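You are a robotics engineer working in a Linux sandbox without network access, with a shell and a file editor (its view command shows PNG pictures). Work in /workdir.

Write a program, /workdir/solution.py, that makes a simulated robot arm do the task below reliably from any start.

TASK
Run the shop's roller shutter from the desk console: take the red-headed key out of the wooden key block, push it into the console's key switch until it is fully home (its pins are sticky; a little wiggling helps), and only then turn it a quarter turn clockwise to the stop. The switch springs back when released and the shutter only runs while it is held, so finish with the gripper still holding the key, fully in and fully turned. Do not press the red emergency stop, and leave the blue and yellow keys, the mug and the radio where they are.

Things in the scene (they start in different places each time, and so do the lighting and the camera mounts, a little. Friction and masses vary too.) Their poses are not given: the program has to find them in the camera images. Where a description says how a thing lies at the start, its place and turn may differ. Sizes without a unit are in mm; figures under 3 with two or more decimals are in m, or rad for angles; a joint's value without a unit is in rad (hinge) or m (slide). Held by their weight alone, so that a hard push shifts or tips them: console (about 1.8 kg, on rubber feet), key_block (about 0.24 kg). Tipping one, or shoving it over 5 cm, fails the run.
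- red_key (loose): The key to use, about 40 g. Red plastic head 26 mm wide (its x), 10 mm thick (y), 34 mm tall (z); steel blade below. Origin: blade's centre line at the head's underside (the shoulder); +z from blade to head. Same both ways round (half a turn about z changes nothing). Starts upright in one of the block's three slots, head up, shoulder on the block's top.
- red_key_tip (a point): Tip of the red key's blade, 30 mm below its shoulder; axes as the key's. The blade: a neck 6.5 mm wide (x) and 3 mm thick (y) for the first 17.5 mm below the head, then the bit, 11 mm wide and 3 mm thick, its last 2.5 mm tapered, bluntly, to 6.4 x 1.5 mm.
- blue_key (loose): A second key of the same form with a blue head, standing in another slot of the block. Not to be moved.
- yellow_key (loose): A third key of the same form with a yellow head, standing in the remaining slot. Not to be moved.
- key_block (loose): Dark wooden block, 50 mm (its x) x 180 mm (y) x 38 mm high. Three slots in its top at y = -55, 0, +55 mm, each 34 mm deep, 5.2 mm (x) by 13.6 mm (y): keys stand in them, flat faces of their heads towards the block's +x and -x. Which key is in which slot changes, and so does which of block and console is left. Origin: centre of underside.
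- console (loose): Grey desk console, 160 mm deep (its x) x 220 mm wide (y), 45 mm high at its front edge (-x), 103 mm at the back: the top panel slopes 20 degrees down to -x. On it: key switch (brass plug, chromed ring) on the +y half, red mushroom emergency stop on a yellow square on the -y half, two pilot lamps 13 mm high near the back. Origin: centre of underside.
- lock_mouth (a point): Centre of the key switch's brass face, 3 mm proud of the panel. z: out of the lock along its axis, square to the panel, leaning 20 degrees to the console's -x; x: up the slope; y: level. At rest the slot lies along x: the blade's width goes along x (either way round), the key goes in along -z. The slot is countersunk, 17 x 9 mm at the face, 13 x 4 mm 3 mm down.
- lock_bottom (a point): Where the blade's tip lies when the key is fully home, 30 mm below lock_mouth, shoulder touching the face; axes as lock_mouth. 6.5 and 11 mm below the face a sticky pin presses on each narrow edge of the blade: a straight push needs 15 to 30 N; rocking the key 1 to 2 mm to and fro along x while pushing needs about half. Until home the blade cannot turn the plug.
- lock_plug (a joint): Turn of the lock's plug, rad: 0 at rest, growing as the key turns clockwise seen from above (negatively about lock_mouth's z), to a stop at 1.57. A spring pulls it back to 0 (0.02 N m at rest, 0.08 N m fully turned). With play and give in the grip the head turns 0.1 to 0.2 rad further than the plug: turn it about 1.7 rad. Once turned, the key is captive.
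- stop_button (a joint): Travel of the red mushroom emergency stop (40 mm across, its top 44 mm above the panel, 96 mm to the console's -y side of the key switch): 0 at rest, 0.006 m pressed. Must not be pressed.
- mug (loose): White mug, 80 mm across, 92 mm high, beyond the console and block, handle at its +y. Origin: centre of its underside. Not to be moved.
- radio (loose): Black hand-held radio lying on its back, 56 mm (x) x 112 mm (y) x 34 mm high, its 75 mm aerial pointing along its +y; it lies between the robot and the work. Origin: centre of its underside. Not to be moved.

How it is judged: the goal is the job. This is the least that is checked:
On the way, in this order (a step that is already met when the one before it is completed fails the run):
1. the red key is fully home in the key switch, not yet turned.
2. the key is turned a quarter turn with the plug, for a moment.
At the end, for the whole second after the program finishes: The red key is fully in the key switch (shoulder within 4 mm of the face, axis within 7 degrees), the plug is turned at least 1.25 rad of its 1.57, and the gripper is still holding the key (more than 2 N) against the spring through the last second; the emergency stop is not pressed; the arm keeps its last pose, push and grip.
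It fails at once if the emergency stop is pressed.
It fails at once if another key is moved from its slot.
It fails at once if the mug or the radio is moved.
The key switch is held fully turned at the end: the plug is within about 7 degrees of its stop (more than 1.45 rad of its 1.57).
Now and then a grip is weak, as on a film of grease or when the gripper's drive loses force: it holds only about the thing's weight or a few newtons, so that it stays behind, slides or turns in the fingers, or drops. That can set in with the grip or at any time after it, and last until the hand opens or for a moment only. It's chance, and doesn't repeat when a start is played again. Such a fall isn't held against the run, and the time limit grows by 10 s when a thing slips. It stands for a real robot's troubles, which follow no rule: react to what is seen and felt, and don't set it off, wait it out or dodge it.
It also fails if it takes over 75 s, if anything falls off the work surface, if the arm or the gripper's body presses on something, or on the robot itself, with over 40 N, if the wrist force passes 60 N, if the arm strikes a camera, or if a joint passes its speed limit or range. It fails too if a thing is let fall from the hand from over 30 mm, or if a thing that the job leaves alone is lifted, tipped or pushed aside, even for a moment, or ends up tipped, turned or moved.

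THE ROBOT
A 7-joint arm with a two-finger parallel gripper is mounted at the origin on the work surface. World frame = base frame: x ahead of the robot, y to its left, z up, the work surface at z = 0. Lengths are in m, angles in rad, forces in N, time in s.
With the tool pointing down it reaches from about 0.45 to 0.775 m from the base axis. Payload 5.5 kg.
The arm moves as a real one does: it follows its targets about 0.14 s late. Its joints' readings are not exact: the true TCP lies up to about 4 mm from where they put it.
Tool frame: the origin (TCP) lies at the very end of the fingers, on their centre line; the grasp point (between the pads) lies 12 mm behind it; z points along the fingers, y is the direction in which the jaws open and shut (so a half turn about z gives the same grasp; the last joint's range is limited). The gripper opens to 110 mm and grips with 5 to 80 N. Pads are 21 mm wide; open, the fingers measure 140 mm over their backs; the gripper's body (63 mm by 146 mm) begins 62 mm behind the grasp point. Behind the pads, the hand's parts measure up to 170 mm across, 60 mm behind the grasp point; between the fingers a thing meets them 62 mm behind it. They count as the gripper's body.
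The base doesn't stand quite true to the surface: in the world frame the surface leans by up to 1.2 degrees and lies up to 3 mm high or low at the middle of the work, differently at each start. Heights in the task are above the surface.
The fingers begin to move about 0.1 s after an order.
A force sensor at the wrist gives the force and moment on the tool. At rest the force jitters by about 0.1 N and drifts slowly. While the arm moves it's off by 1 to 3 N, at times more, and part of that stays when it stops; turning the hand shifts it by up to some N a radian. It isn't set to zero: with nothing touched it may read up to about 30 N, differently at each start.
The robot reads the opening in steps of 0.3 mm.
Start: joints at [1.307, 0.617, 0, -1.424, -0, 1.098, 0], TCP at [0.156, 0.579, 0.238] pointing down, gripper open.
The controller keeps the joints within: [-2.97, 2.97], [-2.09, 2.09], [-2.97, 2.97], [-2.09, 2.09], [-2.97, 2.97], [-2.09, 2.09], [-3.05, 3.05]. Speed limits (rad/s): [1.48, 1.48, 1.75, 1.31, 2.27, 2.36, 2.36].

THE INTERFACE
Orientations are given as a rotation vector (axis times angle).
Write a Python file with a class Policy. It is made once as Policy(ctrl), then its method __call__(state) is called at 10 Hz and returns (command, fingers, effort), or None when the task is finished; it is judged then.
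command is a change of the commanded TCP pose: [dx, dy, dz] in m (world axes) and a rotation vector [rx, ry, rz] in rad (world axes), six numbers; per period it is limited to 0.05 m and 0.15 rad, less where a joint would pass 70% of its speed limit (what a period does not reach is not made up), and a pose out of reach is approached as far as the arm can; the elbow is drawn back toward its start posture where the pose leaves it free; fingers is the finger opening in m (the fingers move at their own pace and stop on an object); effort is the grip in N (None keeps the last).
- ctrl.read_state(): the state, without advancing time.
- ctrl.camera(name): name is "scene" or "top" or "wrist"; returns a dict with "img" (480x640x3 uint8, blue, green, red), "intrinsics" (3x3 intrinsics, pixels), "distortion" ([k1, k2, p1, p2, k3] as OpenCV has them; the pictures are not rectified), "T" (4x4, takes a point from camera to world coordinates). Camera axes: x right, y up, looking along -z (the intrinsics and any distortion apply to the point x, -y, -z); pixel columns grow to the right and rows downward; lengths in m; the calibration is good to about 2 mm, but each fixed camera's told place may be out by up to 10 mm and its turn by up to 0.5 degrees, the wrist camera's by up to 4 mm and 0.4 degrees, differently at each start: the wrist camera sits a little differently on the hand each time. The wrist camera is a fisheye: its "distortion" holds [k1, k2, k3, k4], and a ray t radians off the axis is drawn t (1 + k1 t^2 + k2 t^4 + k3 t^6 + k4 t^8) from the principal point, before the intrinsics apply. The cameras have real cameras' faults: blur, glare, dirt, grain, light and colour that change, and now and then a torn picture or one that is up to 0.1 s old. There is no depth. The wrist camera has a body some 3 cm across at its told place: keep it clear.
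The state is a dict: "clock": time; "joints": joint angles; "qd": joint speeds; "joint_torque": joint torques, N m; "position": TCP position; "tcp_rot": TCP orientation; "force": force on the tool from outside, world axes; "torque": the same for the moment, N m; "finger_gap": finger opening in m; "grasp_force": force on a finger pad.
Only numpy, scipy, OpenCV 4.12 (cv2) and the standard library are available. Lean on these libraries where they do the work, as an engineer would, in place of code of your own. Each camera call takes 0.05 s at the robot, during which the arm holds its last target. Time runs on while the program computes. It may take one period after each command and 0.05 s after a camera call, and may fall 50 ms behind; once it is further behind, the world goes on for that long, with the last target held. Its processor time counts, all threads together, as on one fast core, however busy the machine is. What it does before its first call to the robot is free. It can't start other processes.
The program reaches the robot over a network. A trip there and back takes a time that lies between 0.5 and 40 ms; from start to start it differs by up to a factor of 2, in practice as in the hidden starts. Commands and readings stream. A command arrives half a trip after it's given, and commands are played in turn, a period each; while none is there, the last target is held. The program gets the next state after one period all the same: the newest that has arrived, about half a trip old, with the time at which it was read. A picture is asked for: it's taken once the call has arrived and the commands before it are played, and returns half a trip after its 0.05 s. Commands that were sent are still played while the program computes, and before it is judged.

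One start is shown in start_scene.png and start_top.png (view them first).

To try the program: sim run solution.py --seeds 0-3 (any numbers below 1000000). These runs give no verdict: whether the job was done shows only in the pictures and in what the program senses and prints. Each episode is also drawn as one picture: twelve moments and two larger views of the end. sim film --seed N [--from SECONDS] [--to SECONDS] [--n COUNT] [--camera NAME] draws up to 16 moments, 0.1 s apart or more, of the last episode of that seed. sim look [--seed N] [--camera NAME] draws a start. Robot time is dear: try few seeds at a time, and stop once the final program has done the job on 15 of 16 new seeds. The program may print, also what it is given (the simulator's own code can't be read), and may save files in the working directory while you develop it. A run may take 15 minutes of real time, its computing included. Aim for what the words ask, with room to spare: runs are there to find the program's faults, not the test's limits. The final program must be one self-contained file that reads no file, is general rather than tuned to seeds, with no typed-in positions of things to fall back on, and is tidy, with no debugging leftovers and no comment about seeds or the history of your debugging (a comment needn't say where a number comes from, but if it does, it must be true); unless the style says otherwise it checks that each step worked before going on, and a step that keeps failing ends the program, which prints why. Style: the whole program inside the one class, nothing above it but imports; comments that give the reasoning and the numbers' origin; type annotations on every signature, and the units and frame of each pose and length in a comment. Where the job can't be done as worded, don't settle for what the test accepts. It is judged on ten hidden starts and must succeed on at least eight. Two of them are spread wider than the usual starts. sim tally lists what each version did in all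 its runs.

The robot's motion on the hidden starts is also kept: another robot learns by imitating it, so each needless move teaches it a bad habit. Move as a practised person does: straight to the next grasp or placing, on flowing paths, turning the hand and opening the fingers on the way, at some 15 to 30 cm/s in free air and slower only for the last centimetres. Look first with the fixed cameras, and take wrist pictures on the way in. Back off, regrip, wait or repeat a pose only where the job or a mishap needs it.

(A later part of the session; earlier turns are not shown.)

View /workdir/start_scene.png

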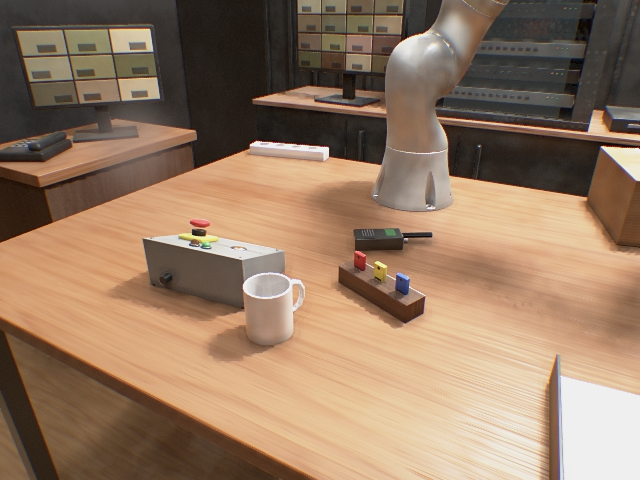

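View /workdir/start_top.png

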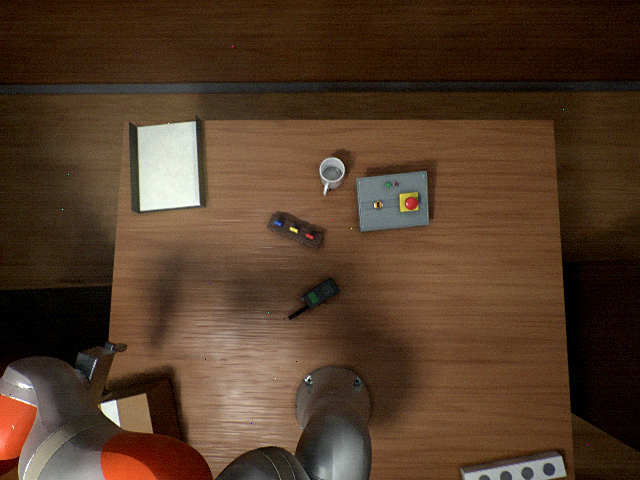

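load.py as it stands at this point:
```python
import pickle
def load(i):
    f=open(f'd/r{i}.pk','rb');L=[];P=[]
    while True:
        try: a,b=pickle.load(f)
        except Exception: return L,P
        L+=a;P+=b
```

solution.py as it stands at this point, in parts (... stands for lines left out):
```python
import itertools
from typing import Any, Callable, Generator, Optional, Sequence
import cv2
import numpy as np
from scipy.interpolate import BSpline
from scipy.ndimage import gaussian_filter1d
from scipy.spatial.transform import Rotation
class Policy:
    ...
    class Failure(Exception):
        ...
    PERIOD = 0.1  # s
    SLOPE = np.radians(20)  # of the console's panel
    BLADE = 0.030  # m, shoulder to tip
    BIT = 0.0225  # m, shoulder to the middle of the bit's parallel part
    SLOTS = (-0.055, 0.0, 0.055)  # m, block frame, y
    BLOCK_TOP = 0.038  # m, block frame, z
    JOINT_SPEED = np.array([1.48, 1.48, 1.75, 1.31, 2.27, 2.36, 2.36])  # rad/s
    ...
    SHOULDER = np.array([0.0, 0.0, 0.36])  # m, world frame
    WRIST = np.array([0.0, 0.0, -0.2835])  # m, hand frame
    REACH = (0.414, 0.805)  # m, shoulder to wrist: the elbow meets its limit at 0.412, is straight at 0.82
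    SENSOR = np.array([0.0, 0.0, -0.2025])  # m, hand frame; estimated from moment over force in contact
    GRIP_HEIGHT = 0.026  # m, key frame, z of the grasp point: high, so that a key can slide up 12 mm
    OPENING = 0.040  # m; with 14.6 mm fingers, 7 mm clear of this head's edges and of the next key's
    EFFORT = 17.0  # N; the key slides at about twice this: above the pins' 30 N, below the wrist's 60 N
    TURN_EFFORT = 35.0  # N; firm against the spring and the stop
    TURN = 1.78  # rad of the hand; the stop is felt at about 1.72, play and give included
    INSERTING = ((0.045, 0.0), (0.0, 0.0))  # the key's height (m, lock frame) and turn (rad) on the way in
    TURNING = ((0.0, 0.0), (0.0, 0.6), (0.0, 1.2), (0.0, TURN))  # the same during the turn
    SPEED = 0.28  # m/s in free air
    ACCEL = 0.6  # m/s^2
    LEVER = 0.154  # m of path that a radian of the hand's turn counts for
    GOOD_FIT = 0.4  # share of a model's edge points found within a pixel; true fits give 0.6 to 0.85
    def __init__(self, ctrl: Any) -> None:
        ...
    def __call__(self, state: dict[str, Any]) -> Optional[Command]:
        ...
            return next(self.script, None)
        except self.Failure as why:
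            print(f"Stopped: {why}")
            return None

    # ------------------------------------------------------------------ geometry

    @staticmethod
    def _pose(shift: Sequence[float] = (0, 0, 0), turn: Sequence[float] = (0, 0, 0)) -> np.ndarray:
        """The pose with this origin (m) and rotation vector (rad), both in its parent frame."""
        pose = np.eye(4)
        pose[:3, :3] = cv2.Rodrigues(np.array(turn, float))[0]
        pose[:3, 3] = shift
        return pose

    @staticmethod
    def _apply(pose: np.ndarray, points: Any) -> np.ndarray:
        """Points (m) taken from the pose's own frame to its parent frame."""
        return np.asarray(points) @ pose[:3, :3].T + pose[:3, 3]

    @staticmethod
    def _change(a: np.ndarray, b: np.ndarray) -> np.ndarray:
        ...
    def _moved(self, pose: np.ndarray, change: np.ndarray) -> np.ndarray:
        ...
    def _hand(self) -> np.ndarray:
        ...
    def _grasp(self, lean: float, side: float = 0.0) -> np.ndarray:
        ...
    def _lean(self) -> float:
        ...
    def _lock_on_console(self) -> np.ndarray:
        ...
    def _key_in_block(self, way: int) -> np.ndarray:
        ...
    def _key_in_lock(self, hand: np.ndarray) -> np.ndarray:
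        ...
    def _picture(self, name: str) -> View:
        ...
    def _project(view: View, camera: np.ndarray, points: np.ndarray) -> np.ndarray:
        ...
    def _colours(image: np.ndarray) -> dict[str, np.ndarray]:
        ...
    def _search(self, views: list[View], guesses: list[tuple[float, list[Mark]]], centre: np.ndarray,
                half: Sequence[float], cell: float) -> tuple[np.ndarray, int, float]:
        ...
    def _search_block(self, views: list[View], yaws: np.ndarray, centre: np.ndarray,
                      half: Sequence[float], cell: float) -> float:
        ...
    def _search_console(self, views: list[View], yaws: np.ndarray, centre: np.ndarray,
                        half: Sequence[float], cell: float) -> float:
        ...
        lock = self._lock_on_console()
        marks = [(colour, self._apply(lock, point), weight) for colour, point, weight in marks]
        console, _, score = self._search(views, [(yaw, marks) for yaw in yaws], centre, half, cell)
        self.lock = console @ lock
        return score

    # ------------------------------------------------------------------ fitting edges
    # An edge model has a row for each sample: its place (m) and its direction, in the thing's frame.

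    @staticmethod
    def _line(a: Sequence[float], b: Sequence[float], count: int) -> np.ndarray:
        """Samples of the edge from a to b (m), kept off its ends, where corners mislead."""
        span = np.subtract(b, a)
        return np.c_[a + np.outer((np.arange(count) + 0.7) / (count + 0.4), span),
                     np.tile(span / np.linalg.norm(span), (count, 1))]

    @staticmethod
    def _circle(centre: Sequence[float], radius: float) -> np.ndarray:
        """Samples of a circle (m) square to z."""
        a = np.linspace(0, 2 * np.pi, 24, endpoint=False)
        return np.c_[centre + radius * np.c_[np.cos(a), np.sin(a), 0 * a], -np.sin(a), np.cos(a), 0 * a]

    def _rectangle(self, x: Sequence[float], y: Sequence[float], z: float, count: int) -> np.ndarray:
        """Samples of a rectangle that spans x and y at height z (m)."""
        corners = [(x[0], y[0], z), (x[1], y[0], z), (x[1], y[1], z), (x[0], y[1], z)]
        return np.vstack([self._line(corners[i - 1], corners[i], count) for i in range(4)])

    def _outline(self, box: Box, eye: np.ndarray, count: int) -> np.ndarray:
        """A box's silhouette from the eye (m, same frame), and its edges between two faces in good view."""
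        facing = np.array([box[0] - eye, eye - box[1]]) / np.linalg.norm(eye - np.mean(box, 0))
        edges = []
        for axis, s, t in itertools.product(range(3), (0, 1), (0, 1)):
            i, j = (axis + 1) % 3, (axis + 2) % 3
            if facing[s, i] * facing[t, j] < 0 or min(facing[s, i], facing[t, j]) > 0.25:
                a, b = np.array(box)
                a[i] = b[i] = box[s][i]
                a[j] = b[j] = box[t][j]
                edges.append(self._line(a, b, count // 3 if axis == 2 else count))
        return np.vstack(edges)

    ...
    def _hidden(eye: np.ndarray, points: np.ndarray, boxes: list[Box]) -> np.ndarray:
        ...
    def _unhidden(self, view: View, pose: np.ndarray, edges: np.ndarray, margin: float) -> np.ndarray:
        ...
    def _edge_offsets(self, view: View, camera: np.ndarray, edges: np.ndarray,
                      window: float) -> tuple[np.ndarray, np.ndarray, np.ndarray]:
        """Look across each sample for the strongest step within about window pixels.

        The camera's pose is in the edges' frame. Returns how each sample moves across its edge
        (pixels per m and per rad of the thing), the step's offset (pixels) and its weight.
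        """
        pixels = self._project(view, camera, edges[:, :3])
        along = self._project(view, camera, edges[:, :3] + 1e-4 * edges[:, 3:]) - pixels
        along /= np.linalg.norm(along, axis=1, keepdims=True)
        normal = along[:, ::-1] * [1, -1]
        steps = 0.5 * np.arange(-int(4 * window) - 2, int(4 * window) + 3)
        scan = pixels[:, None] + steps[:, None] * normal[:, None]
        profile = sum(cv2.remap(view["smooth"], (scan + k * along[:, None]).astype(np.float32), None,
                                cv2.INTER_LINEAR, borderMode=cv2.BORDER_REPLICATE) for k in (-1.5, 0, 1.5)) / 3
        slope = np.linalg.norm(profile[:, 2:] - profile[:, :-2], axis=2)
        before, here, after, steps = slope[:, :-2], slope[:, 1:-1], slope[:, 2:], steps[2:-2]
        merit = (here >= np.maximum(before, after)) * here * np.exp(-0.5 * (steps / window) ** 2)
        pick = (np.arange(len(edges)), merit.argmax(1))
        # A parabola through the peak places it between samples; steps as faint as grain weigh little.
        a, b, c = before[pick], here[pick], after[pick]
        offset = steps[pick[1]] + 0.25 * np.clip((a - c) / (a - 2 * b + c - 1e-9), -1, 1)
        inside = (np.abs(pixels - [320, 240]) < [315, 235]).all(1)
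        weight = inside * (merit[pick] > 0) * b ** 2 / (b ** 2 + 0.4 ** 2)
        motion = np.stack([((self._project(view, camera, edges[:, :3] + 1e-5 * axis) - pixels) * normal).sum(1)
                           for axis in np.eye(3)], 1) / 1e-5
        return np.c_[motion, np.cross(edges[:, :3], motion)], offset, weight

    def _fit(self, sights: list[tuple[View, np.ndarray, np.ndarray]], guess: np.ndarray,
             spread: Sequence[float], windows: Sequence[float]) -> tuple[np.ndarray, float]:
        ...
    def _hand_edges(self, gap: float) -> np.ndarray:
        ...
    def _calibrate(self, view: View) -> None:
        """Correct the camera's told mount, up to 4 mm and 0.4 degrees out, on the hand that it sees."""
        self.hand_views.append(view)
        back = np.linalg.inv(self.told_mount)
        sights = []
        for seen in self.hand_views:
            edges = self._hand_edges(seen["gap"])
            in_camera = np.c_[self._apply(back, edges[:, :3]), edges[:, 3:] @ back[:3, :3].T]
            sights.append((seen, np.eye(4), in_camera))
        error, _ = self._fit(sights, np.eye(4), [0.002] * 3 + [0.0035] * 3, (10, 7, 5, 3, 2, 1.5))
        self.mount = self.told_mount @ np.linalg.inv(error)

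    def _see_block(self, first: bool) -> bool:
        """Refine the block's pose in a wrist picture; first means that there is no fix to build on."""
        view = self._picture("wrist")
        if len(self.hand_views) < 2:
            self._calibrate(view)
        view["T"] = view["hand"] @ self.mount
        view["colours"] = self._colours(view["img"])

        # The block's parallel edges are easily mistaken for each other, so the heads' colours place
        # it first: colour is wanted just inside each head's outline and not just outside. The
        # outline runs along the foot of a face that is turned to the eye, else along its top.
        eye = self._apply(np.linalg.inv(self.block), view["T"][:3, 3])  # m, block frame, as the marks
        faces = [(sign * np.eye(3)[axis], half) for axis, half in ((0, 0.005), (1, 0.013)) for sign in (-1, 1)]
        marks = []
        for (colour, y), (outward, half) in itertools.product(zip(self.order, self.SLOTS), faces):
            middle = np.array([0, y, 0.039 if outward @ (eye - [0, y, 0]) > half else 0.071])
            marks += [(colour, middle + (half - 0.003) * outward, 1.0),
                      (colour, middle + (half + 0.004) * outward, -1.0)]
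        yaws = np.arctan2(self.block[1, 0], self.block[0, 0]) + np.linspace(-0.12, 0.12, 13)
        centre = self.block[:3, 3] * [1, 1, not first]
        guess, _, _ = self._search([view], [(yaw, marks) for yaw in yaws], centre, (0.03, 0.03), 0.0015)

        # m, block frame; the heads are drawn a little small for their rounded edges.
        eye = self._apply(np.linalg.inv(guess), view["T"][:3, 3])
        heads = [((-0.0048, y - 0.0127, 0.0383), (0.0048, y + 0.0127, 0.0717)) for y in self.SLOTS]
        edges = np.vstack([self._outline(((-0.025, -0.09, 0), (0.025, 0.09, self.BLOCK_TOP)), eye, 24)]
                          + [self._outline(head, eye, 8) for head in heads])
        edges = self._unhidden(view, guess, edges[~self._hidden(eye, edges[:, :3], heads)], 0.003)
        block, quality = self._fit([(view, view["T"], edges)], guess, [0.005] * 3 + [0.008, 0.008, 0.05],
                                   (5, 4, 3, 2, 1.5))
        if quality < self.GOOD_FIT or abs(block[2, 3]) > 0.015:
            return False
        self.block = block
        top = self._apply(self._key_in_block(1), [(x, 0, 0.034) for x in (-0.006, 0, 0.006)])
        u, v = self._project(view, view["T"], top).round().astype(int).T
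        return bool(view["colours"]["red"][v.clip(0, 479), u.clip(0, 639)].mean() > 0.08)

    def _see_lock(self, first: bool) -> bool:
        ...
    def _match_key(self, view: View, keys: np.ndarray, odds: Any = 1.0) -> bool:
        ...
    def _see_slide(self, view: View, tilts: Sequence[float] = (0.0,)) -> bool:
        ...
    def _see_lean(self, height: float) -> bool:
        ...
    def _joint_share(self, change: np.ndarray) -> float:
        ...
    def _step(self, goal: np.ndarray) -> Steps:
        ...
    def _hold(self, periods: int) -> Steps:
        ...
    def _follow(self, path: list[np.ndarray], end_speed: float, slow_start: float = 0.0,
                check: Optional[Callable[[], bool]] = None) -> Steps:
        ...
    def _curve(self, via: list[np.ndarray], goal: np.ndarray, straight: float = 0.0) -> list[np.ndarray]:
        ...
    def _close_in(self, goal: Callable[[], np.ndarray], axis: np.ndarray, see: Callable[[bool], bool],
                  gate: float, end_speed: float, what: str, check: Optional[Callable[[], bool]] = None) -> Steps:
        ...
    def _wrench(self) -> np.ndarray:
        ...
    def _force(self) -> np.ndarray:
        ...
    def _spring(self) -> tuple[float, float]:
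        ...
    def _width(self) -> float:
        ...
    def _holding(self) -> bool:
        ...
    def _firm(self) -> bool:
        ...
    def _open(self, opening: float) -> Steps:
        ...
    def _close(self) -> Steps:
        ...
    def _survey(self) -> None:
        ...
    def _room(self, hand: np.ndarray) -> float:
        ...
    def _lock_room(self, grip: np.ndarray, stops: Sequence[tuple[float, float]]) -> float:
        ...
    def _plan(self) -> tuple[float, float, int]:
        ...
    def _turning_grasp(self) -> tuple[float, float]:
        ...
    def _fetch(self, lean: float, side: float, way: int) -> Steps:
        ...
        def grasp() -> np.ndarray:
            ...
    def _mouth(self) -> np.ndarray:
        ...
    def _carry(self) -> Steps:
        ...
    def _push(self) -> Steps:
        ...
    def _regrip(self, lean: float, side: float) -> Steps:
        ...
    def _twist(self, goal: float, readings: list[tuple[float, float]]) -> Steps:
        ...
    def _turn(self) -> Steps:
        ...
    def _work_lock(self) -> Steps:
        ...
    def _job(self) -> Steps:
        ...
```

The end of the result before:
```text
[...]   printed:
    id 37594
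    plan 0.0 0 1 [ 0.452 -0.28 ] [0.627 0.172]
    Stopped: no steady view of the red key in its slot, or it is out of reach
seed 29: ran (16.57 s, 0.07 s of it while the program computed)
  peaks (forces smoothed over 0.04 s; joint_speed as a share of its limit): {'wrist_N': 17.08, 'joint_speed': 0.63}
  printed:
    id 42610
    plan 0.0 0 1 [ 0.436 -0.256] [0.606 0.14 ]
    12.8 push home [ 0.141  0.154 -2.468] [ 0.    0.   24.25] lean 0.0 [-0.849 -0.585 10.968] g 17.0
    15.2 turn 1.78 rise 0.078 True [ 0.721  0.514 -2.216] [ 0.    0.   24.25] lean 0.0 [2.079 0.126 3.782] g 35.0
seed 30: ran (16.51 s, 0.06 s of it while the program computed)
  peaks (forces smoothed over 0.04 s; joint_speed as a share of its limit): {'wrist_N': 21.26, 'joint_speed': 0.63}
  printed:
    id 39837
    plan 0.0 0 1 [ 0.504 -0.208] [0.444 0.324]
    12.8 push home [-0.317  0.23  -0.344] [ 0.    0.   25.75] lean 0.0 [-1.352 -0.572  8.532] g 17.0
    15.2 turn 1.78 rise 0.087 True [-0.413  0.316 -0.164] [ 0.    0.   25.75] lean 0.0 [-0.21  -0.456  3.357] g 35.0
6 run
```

```bash
cd /workdir && python3 show.py 37594; python3 - <<'EOF'
from load import load
import cv2,numpy as np
log,p=load('37594');print(p[-1]['order'],[q['name'] for q in p]);cv2.imwrite('b.png',np.hstack([p[1]['img'],p[2]['img'],p[3]['img']]))
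EOF
```

View /workdir/a.png

View /workdir/b.png

```text
t 0.00 q 0.78 [-0.5  2.0 -1.3] [ 0.1  0.0  0.2]
t 4.04 q 0.74 [-0.6  1.9 -1.2] [ 0.1  0.0  0.2]
t 4.04 q 0.41 [ 456.0 -300.4   -9.3] [ 7.9 -0.1 -0.3]
t 4.42 q 0.43 [ 455.4 -298.4   -7.1] [ 6.5 -0.2 -0.3]
t 4.81 q 0.37 [ 455.2 -299.1   -7.6] [ 8.3  0.0 -0.1]
t 5.19 q 0.32 [ 453.2 -299.9  -10.0] [ 7.0  0.1 -0.3]
t 5.58 q 0.34 [ 452.7 -294.4   -2.0] [ 5.2  0.1  0.0]
t 5.97 q 0.33 [ 453.1 -294.8   -2.2] [ 5.5 -0.0 -0.0]
t 6.35 q 0.35 [ 452.7 -295.0   -2.7] [ 5.2  0.0 -0.0]
t 6.73 q 0.35 [ 452.7 -294.0   -1.4] [ 5.3  0.1  0.1]
t 7.12 q 0.34 [ 452.6 -294.9   -2.6] [ 5.1  0.0  0.0]
t 7.50 q 0.34 [ 452.7 -294.8   -2.5] [ 5.3  0.0  0.0]
t 7.88 q 0.34 [ 452.6 -294.0   -1.2] [ 5.3  0.1  0.1]
t 8.27 q 0.35 [ 452.9 -294.3   -1.8] [ 5.5 -0.0  0.0]
t 8.65 q 0.33 [ 453.0 -295.2   -3.0] [ 5.5 -0.0 -0.0]
t 9.03 q 0.34 [ 452.9 -294.9   -2.7] [ 5.3 -0.0  0.0]
t 9.42 q 0.35 [ 453.1 -293.4   -0.4] [ 5.7  0.1  0.1]
t 9.80 q 0.32 [ 453.2 -293.4   -0.4] [ 5.8  0.0  0.1]
t 10.18 q 0.28 [ 452.5 -297.0   -5.5] [ 4.9 -0.1 -0.2]
('blue', 'yellow', 'red') ['wrist', 'top', 'scene', 'wrist', 'wrist', 'wrist', 'wrist', 'wrist', 'wrist', 'wrist', 'wrist', 'wrist', 'wrist', 'wrist', 'wrist', 'wrist', 'wrist', 'wrist', 'wrist', 'wrist']
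```

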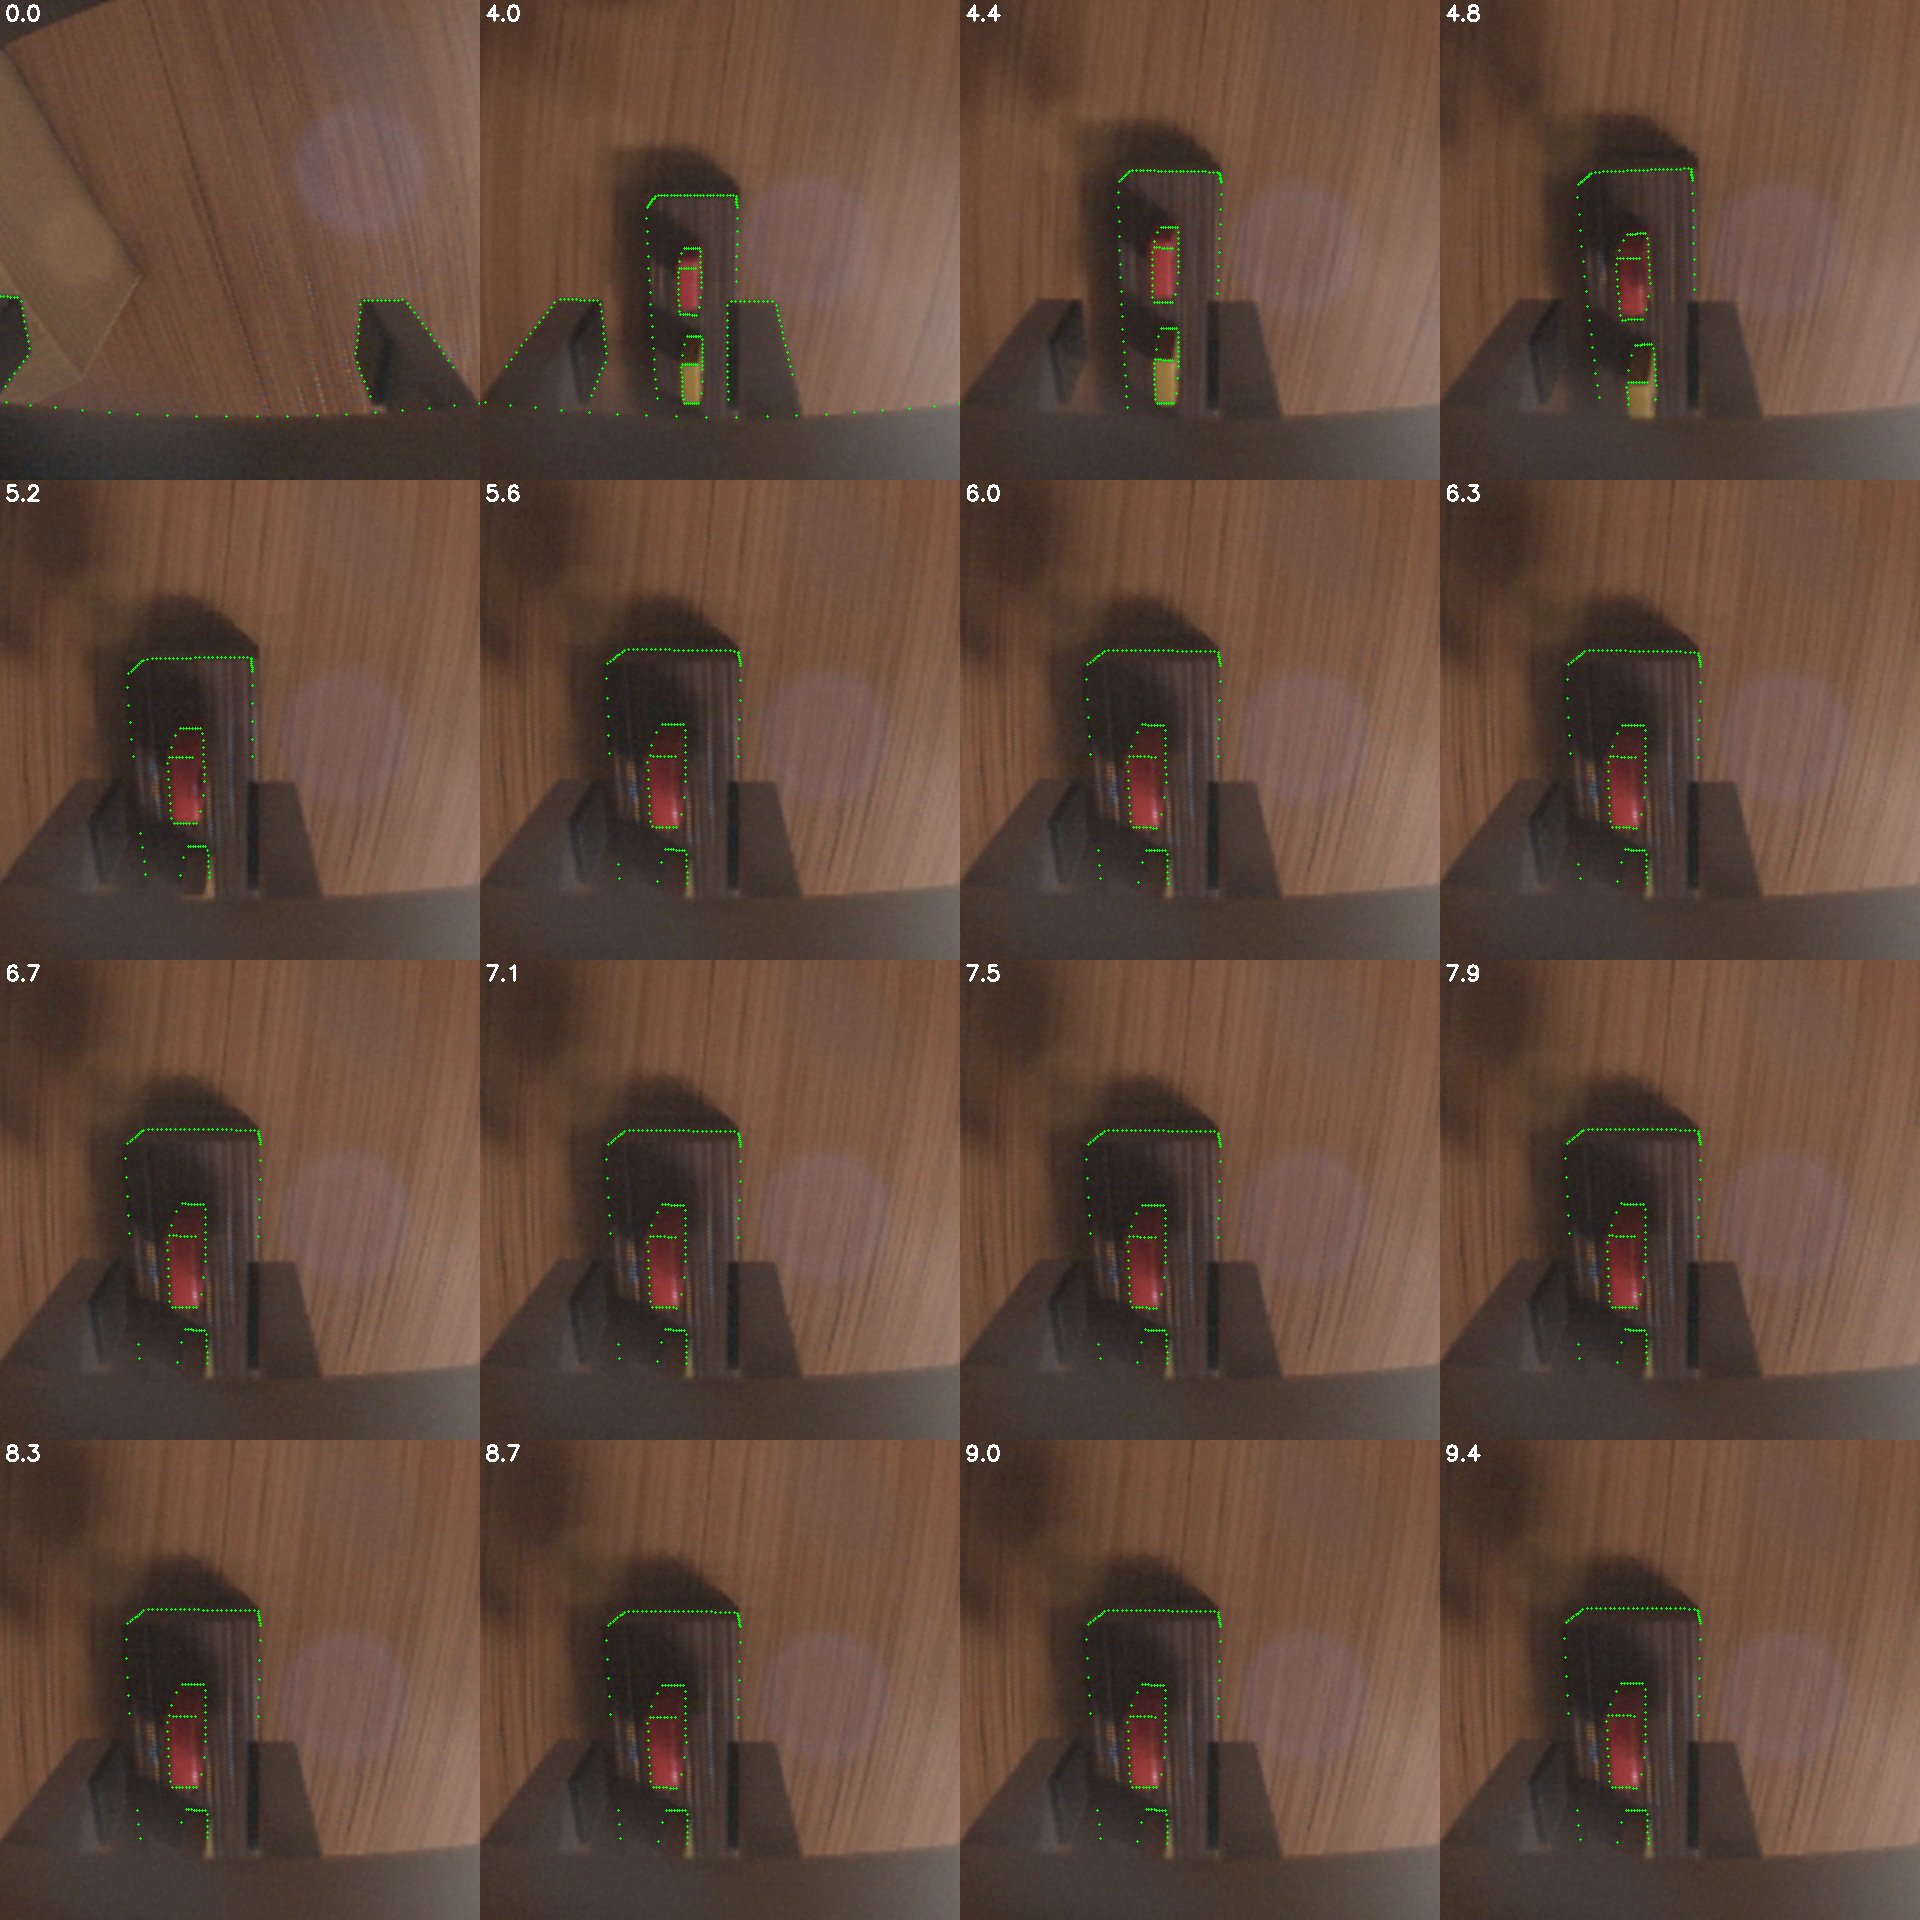

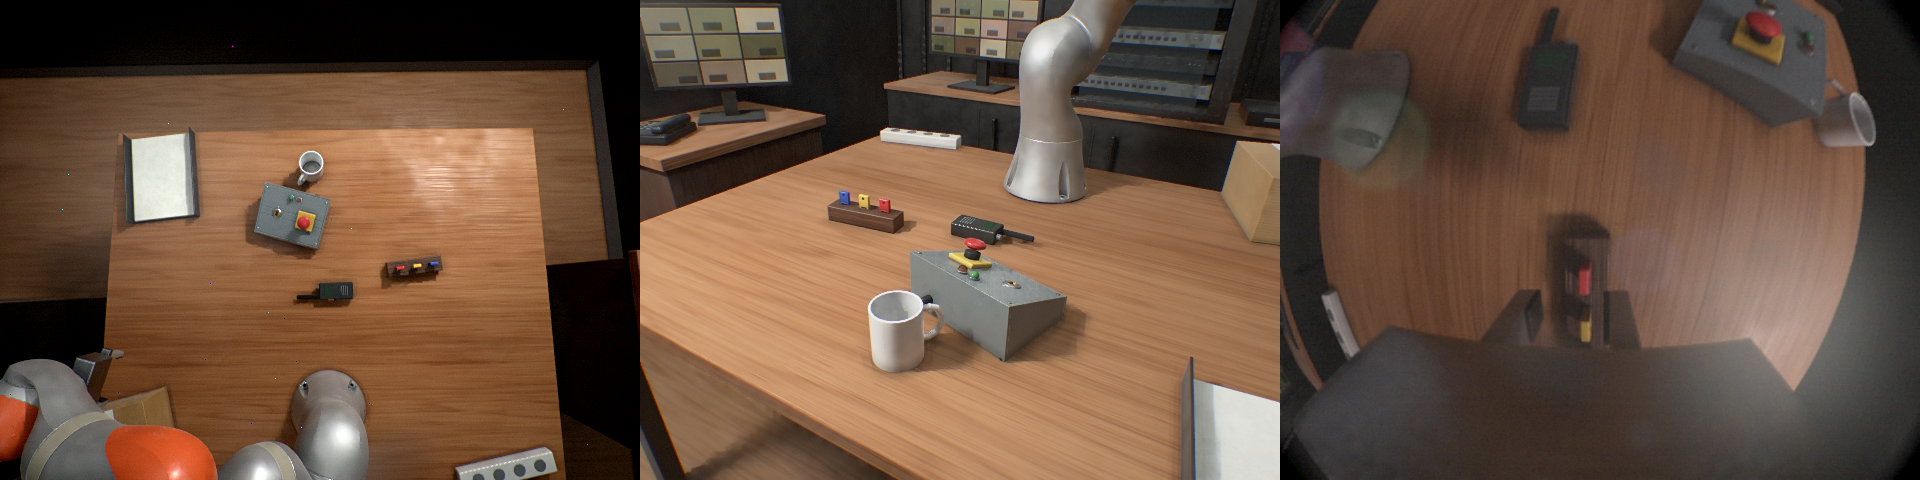

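```bash
cd /workdir && cp solution.py draft3.py && python3 - <<'EOF'
s=open('solution.py').read()
def rep(a,b):
    global s
    assert s.count(a)==1,(s.count(a),a)
    s=s.replace(a,b)
rep('''    # An edge model has a row for each sample: its place (m) and its direction, in the thing's frame.
''','''    # An edge model has a row for each sample: its place (m) and its direction, in the thing's frame,
    # and which side of it is the brighter: 1 the side towards +z, -1 the other, 0 either.
''')
rep("b: Sequence[float], count: int) -> np.ndarray:\n        \"\"\"Samples of the edge","b: Sequence[float], count: int, bright: int = 0) -> np.ndarray:\n        \"\"\"Samples of the edge")
rep("np.tile(span / np.linalg.norm(span), (count, 1))]","np.tile([*span / np.linalg.norm(span), bright], (count, 1))]")
rep("-np.sin(a), np.cos(a), 0 * a]","-np.sin(a), np.cos(a), 0 * a, 0 * a]")
rep("1e-4 * edges[:, 3:])","1e-4 * edges[:, 3:6])")
rep("edges[:, 3:] @ back[:3, :3].T]","edges[:, 3:6] @ back[:3, :3].T, edges[:, 6]]")
a=s.index("    def _outline(");b=s.index("    @staticmethod\n    def _hidden")
s=s[:a]+'''    def _outline(self, box: Box, eye: np.ndarray, count: int, foot: int = 0) -> np.ndarray:
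        """The edges of a box that show from the eye (m, same frame); foot is its lowest edges' brighter side.

        A side seen at a glancing angle has its two edges a few pixels apart. They are told apart
        by the light, which comes from above: the top is brighter than the side.
        """
        facing = np.array([box[0] - eye, eye - box[1]]) / np.linalg.norm(eye - np.mean(box, 0))
        edges = []
        for axis, s, t in itertools.product(range(3), (0, 1), (0, 1)):
            i, j = (axis + 1) % 3, (axis + 2) % 3
            a, b = np.array(box)
            a[i] = b[i] = box[s][i]
            a[j] = b[j] = box[t][j]
            if facing[s, i] * facing[t, j] < 0:
                bright = foot if b[2] == box[0][2] else 0
                edges.append(self._line(a, b, count // 3 if axis == 2 else count, bright))
            elif axis != 2 and min(facing[s, i], facing[t, j]) > (0.05 if foot else 0.25):
                edges.append(self._line(a, b, count, 1))
        return np.vstack(edges)

'''+s[b:]
rep("self.BLOCK_TOP)), eye, 24)]","self.BLOCK_TOP)), eye, 24, -1)]")
rep('''        motion = np.stack([((self._project(view, camera, edges[:, :3] + 1e-5 * axis) - pixels) * normal).sum(1)
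                           for axis in np.eye(3)], 1) / 1e-5
''','')
rep('''        steps = 0.5 * np.arange(-int''','''        motion = np.stack([((self._project(view, camera, edges[:, :3] + 1e-5 * axis) - pixels) * normal).sum(1)
                           for axis in np.eye(3)], 1) / 1e-5
        steps = 0.5 * np.arange(-int''')
rep('''        slope = np.linalg.norm(profile[:, 2:] - profile[:, :-2], axis=2)
''','''        rise = profile[:, 2:] - profile[:, :-2]
        slope = np.linalg.norm(rise, axis=2) * (rise.sum(2) * (edges[:, 6] * motion[:, 2])[:, None] >= 0)
''')
open('solution.py','w').write(s)
EOF
cat > tb2.py <<'EOF'
import glob,numpy as np,cv2,sys,os,importlib
from load import load
np.set_printoptions(precision=1,suppress=True,linewidth=220,floatmode='fixed',sign=' ')
def mk(B):
  class P(B):
    GOOD_FIT=0.0
    def __init__(s): s.hand_views=[0,0];cv2.setNumThreads(1)
    def _picture(s,n):
        v=dict(s.p);v["smooth"] = cv2.GaussianBlur(np.sqrt(v["img"].astype(np.float32) + 8), (0, 0), 0.8);s.v=v;return v
    def _fit(s,*a):
        r=super()._fit(*a);s.q=r[1];return r
  return P
Ps=[mk(importlib.import_module(m).Policy) for m in sys.argv[1:]];D=[[] for _ in Ps]
for f in sorted(glob.glob('d/r*.pk'),key=lambda f:-os.path.getmtime(f))[:26]:
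    try: log,pics=load(f[3:-3])
    except Exception: continue
    W=[p for p in pics if p['name']=='wrist' and .035<p['gap']<.05 and p.get('fits')][:6]
    if len(W)<2: continue
    O=[]
    for P,d in zip(Ps,D):
        s=P();s.block=W[0]['block'].copy();o=[]
        for k,p in enumerate(W):
            s.p=p;s.mount=W[-1]['mount'];s.order=p['order'];ok=s._see_block(k==0)
            o.append(np.r_[s._key_in_block(1)[:3,3]*1e3,np.degrees(np.arctan2(s.block[1,0],s.block[0,0])),s.q*100*(1 if ok else -1)])
        O.append(np.array(o));d.append(o[1]-o[0])
    for k in range(len(W)): print(f[3:-3],k,*[o[k] for o in O])
for d in D: print(np.sqrt(np.mean(np.square(d),0))*10)
EOF
python3 tb2.py draft3 solution
```

```text
39837 0 [ 474.4 -247.7   40.5  -40.1   68.1] [ 474.4 -247.7   40.5  -40.1   68.1]
39837 1 [ 474.0 -247.2   41.2  -40.3   68.2] [ 474.0 -247.2   41.2  -40.3   68.2]
42610 0 [ 459.9 -211.9   42.5  -31.0   67.5] [ 459.9 -211.9   42.4  -31.1   59.8]
42610 1 [ 459.6 -211.6   41.9  -30.8   59.6] [ 459.6 -211.7   41.7  -30.9   52.7]
41512 0 [ 374.6 -317.0   43.9  -15.9   71.1] [ 374.6 -317.0   43.9  -15.9   71.1]
41512 1 [ 374.8 -316.8   44.8  -15.9   73.2] [ 374.8 -316.8   44.8  -15.9   73.2]
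42682 0 [597.1 -91.2  39.8   6.3  53.9] [597.0 -91.2  39.7   6.3  48.3]
42682 1 [597.0 -91.5  39.1   6.3  56.9] [596.9 -91.5  39.1   6.3  52.3]
37594 0 [ 448.4 -245.7   28.4    7.9   41.3] [ 448.6 -236.8   41.4    7.6   49.3]
37594 1 [ 448.9 -243.6   30.6    6.5   43.0] [ 448.5 -236.8   41.5    7.3   46.4]
37594 2 [ 447.2 -244.6   30.3    8.3   36.9] [ 448.4 -236.8   42.3    7.4   40.4]
37594 3 [ 446.5 -246.3   25.3    6.8   36.5] [ 447.6 -237.0   41.6    6.1   30.0]
37594 4 [ 446.6 -247.2   23.1    6.8   37.6] [ 447.5 -237.6   39.7    5.7   31.2]
37594 5 [ 446.6 -247.2   23.1    6.8  -38.3] [ 447.5 -237.3   40.2    5.9   31.0]
38638 0 [691.6 134.2  47.3 -37.6  72.0] [691.6 134.2  47.2 -37.7  65.5]
38638 1 [691.8 134.6  48.5 -37.3  70.2] [691.8 134.5  48.3 -37.4  62.1]
37915 0 [652.4 174.8  44.1 -11.6  81.0] [652.4 174.8  44.1 -11.6  81.0]
37915 1 [652.5 175.4  46.0 -11.5  77.4] [652.5 175.3  45.7 -11.5  77.5]
41129 0 [ 623.7  263.8   43.3    8.3   70.4] [ 623.8  263.8   43.4    8.3   70.6]
41129 1 [ 623.3  263.7   43.4    8.4   65.9] [ 623.4  263.7   43.4    8.4   67.4]
39943 0 [ 627.6 -151.7   45.3  -20.8   65.3] [ 627.6 -151.7   45.3  -20.8   65.3]
39943 1 [ 628.2 -151.4   46.1  -20.9   70.9] [ 628.2 -151.4   46.1  -20.9   70.9]
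39943 2 [ 627.8 -151.6   46.0  -20.8   63.7] [ 627.8 -151.6   46.0  -20.8   63.7]
39943 3 [ 628.1 -151.6   46.0  -20.9   71.4] [ 628.1 -151.6   46.0  -20.9   71.4]
38599 0 [ 625.2  172.3   39.7   35.6   61.6] [ 625.2  172.3   39.7   35.6   61.6]
38599 1 [ 625.0  172.8   40.4   35.6   63.2] [ 625.0  172.8   40.4   35.6   63.2]
37201 0 [613.0  73.2  42.8  -0.1  70.4] [613.0  73.2  42.8  -0.1  70.4]
37201 1 [613.0  73.8  43.9  -0.0  67.4] [613.0  73.8  43.9  -0.0  67.4]
41026 0 [ 462.7 -231.9   40.7  -13.7   68.0] [ 462.6 -231.9   40.7  -13.7   67.8]
41026 1 [ 462.8 -232.0   41.1  -13.8   70.9] [ 462.8 -232.0   41.1  -13.8   70.4]
40400 0 [ 574.9  283.4   37.5   31.1   68.6] [ 574.7  283.7   38.0   31.1   71.0]
40400 1 [ 574.5  283.0   36.8   31.4   63.9] [ 574.4  283.3   37.4   31.3   66.9]
45023 0 [ 582.4 -119.3   42.4  -31.3   61.8] [ 582.4 -119.2   42.5  -31.3   54.7]
45023 1 [ 582.1 -119.3   41.2  -31.2   67.0] [ 582.2 -119.3   41.3  -31.2   57.4]
39814 0 [ 554.6 -216.7   37.9   10.6   70.6] [ 554.6 -216.7   37.9   10.6   70.6]
39814 1 [ 554.4 -216.8   37.8   10.4   60.7] [ 554.4 -216.8   37.8   10.4   60.7]
41321 0 [ 642.2  146.7   44.3    3.5   51.0] [ 642.1  146.6   44.2    3.6   50.3]
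41321 1 [ 642.5  146.9   44.8    3.4   55.1] [ 642.5  146.9   44.8    3.4   55.1]
41902 0 [ 666.9  177.3   41.3   15.4   70.4] [ 666.9  177.3   41.3   15.4   70.4]
41902 1 [ 667.0  177.5   41.5   15.4   69.0] [ 667.0  177.5   41.5   15.4   69.0]
38933 0 [ 662.1   33.1   42.2   27.5   72.4] [ 662.1   33.1   42.2   27.5   72.4]
38933 1 [ 662.1   33.3   42.6   27.4   71.0] [ 662.1   33.3   42.6   27.4   71.0]
42912 0 [ 474.7 -260.8   32.9  -26.6   68.3] [ 474.7 -260.8   32.9  -26.6   68.3]
42912 1 [ 474.6 -260.8   32.8  -26.5   71.0] [ 474.6 -260.8   32.8  -26.5   71.0]
40116 0 [ 500.2 -175.5   37.9  -15.7   60.5] [ 500.5 -174.8   39.1  -15.6   61.8]
40116 1 [ 500.0 -175.6   37.5  -16.2   53.4] [ 500.5 -174.9   38.9  -15.9   52.7]
44017 0 [575.8  38.6  39.9 -18.7  68.2] [575.8  38.6  39.9 -18.7  68.2]
44017 1 [575.6  38.6  39.8 -18.6  66.1] [575.6  38.6  39.8 -18.6  66.1]
39187 0 [457.0 269.1  38.6 -27.3  69.1] [457.0 269.1  38.6 -27.3  69.1]
39187 1 [457.0 269.1  38.7 -27.3  69.5] [457.0 269.1  38.7 -27.3  69.5]
43549 0 [653.1  82.9  38.2 -10.6  65.1] [653.1  82.9  38.2 -10.7  59.4]
43549 1 [653.2  82.9  38.3 -10.6  63.1] [653.2  82.9  38.4 -10.6  57.0]
41511 0 [ 474.1 -311.5   39.0  -12.7   80.8] [ 474.1 -311.5   38.9  -12.7   72.3]
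41511 1 [ 474.1 -311.3   40.0  -12.6   74.2] [ 474.1 -311.3   40.0  -12.6   74.9]
40598 0 [592.7 168.9  41.9 -32.2  73.2] [592.8 169.1  42.3 -32.2  66.3]
40598 1 [592.9 169.0  42.1 -32.2  64.0] [593.0 169.2  42.6 -32.2  59.7]
43163 0 [ 558.7 -257.2   43.9    3.0   67.9] [ 558.7 -257.2   43.9    3.0   67.9]
43163 1 [ 558.4 -257.1   44.1    3.4   62.5] [ 558.4 -257.1   44.1    3.4   62.5]
[  2.6   5.0   8.3   3.1  46.4]
[  2.4   2.7   6.8   1.7  43.6]
```

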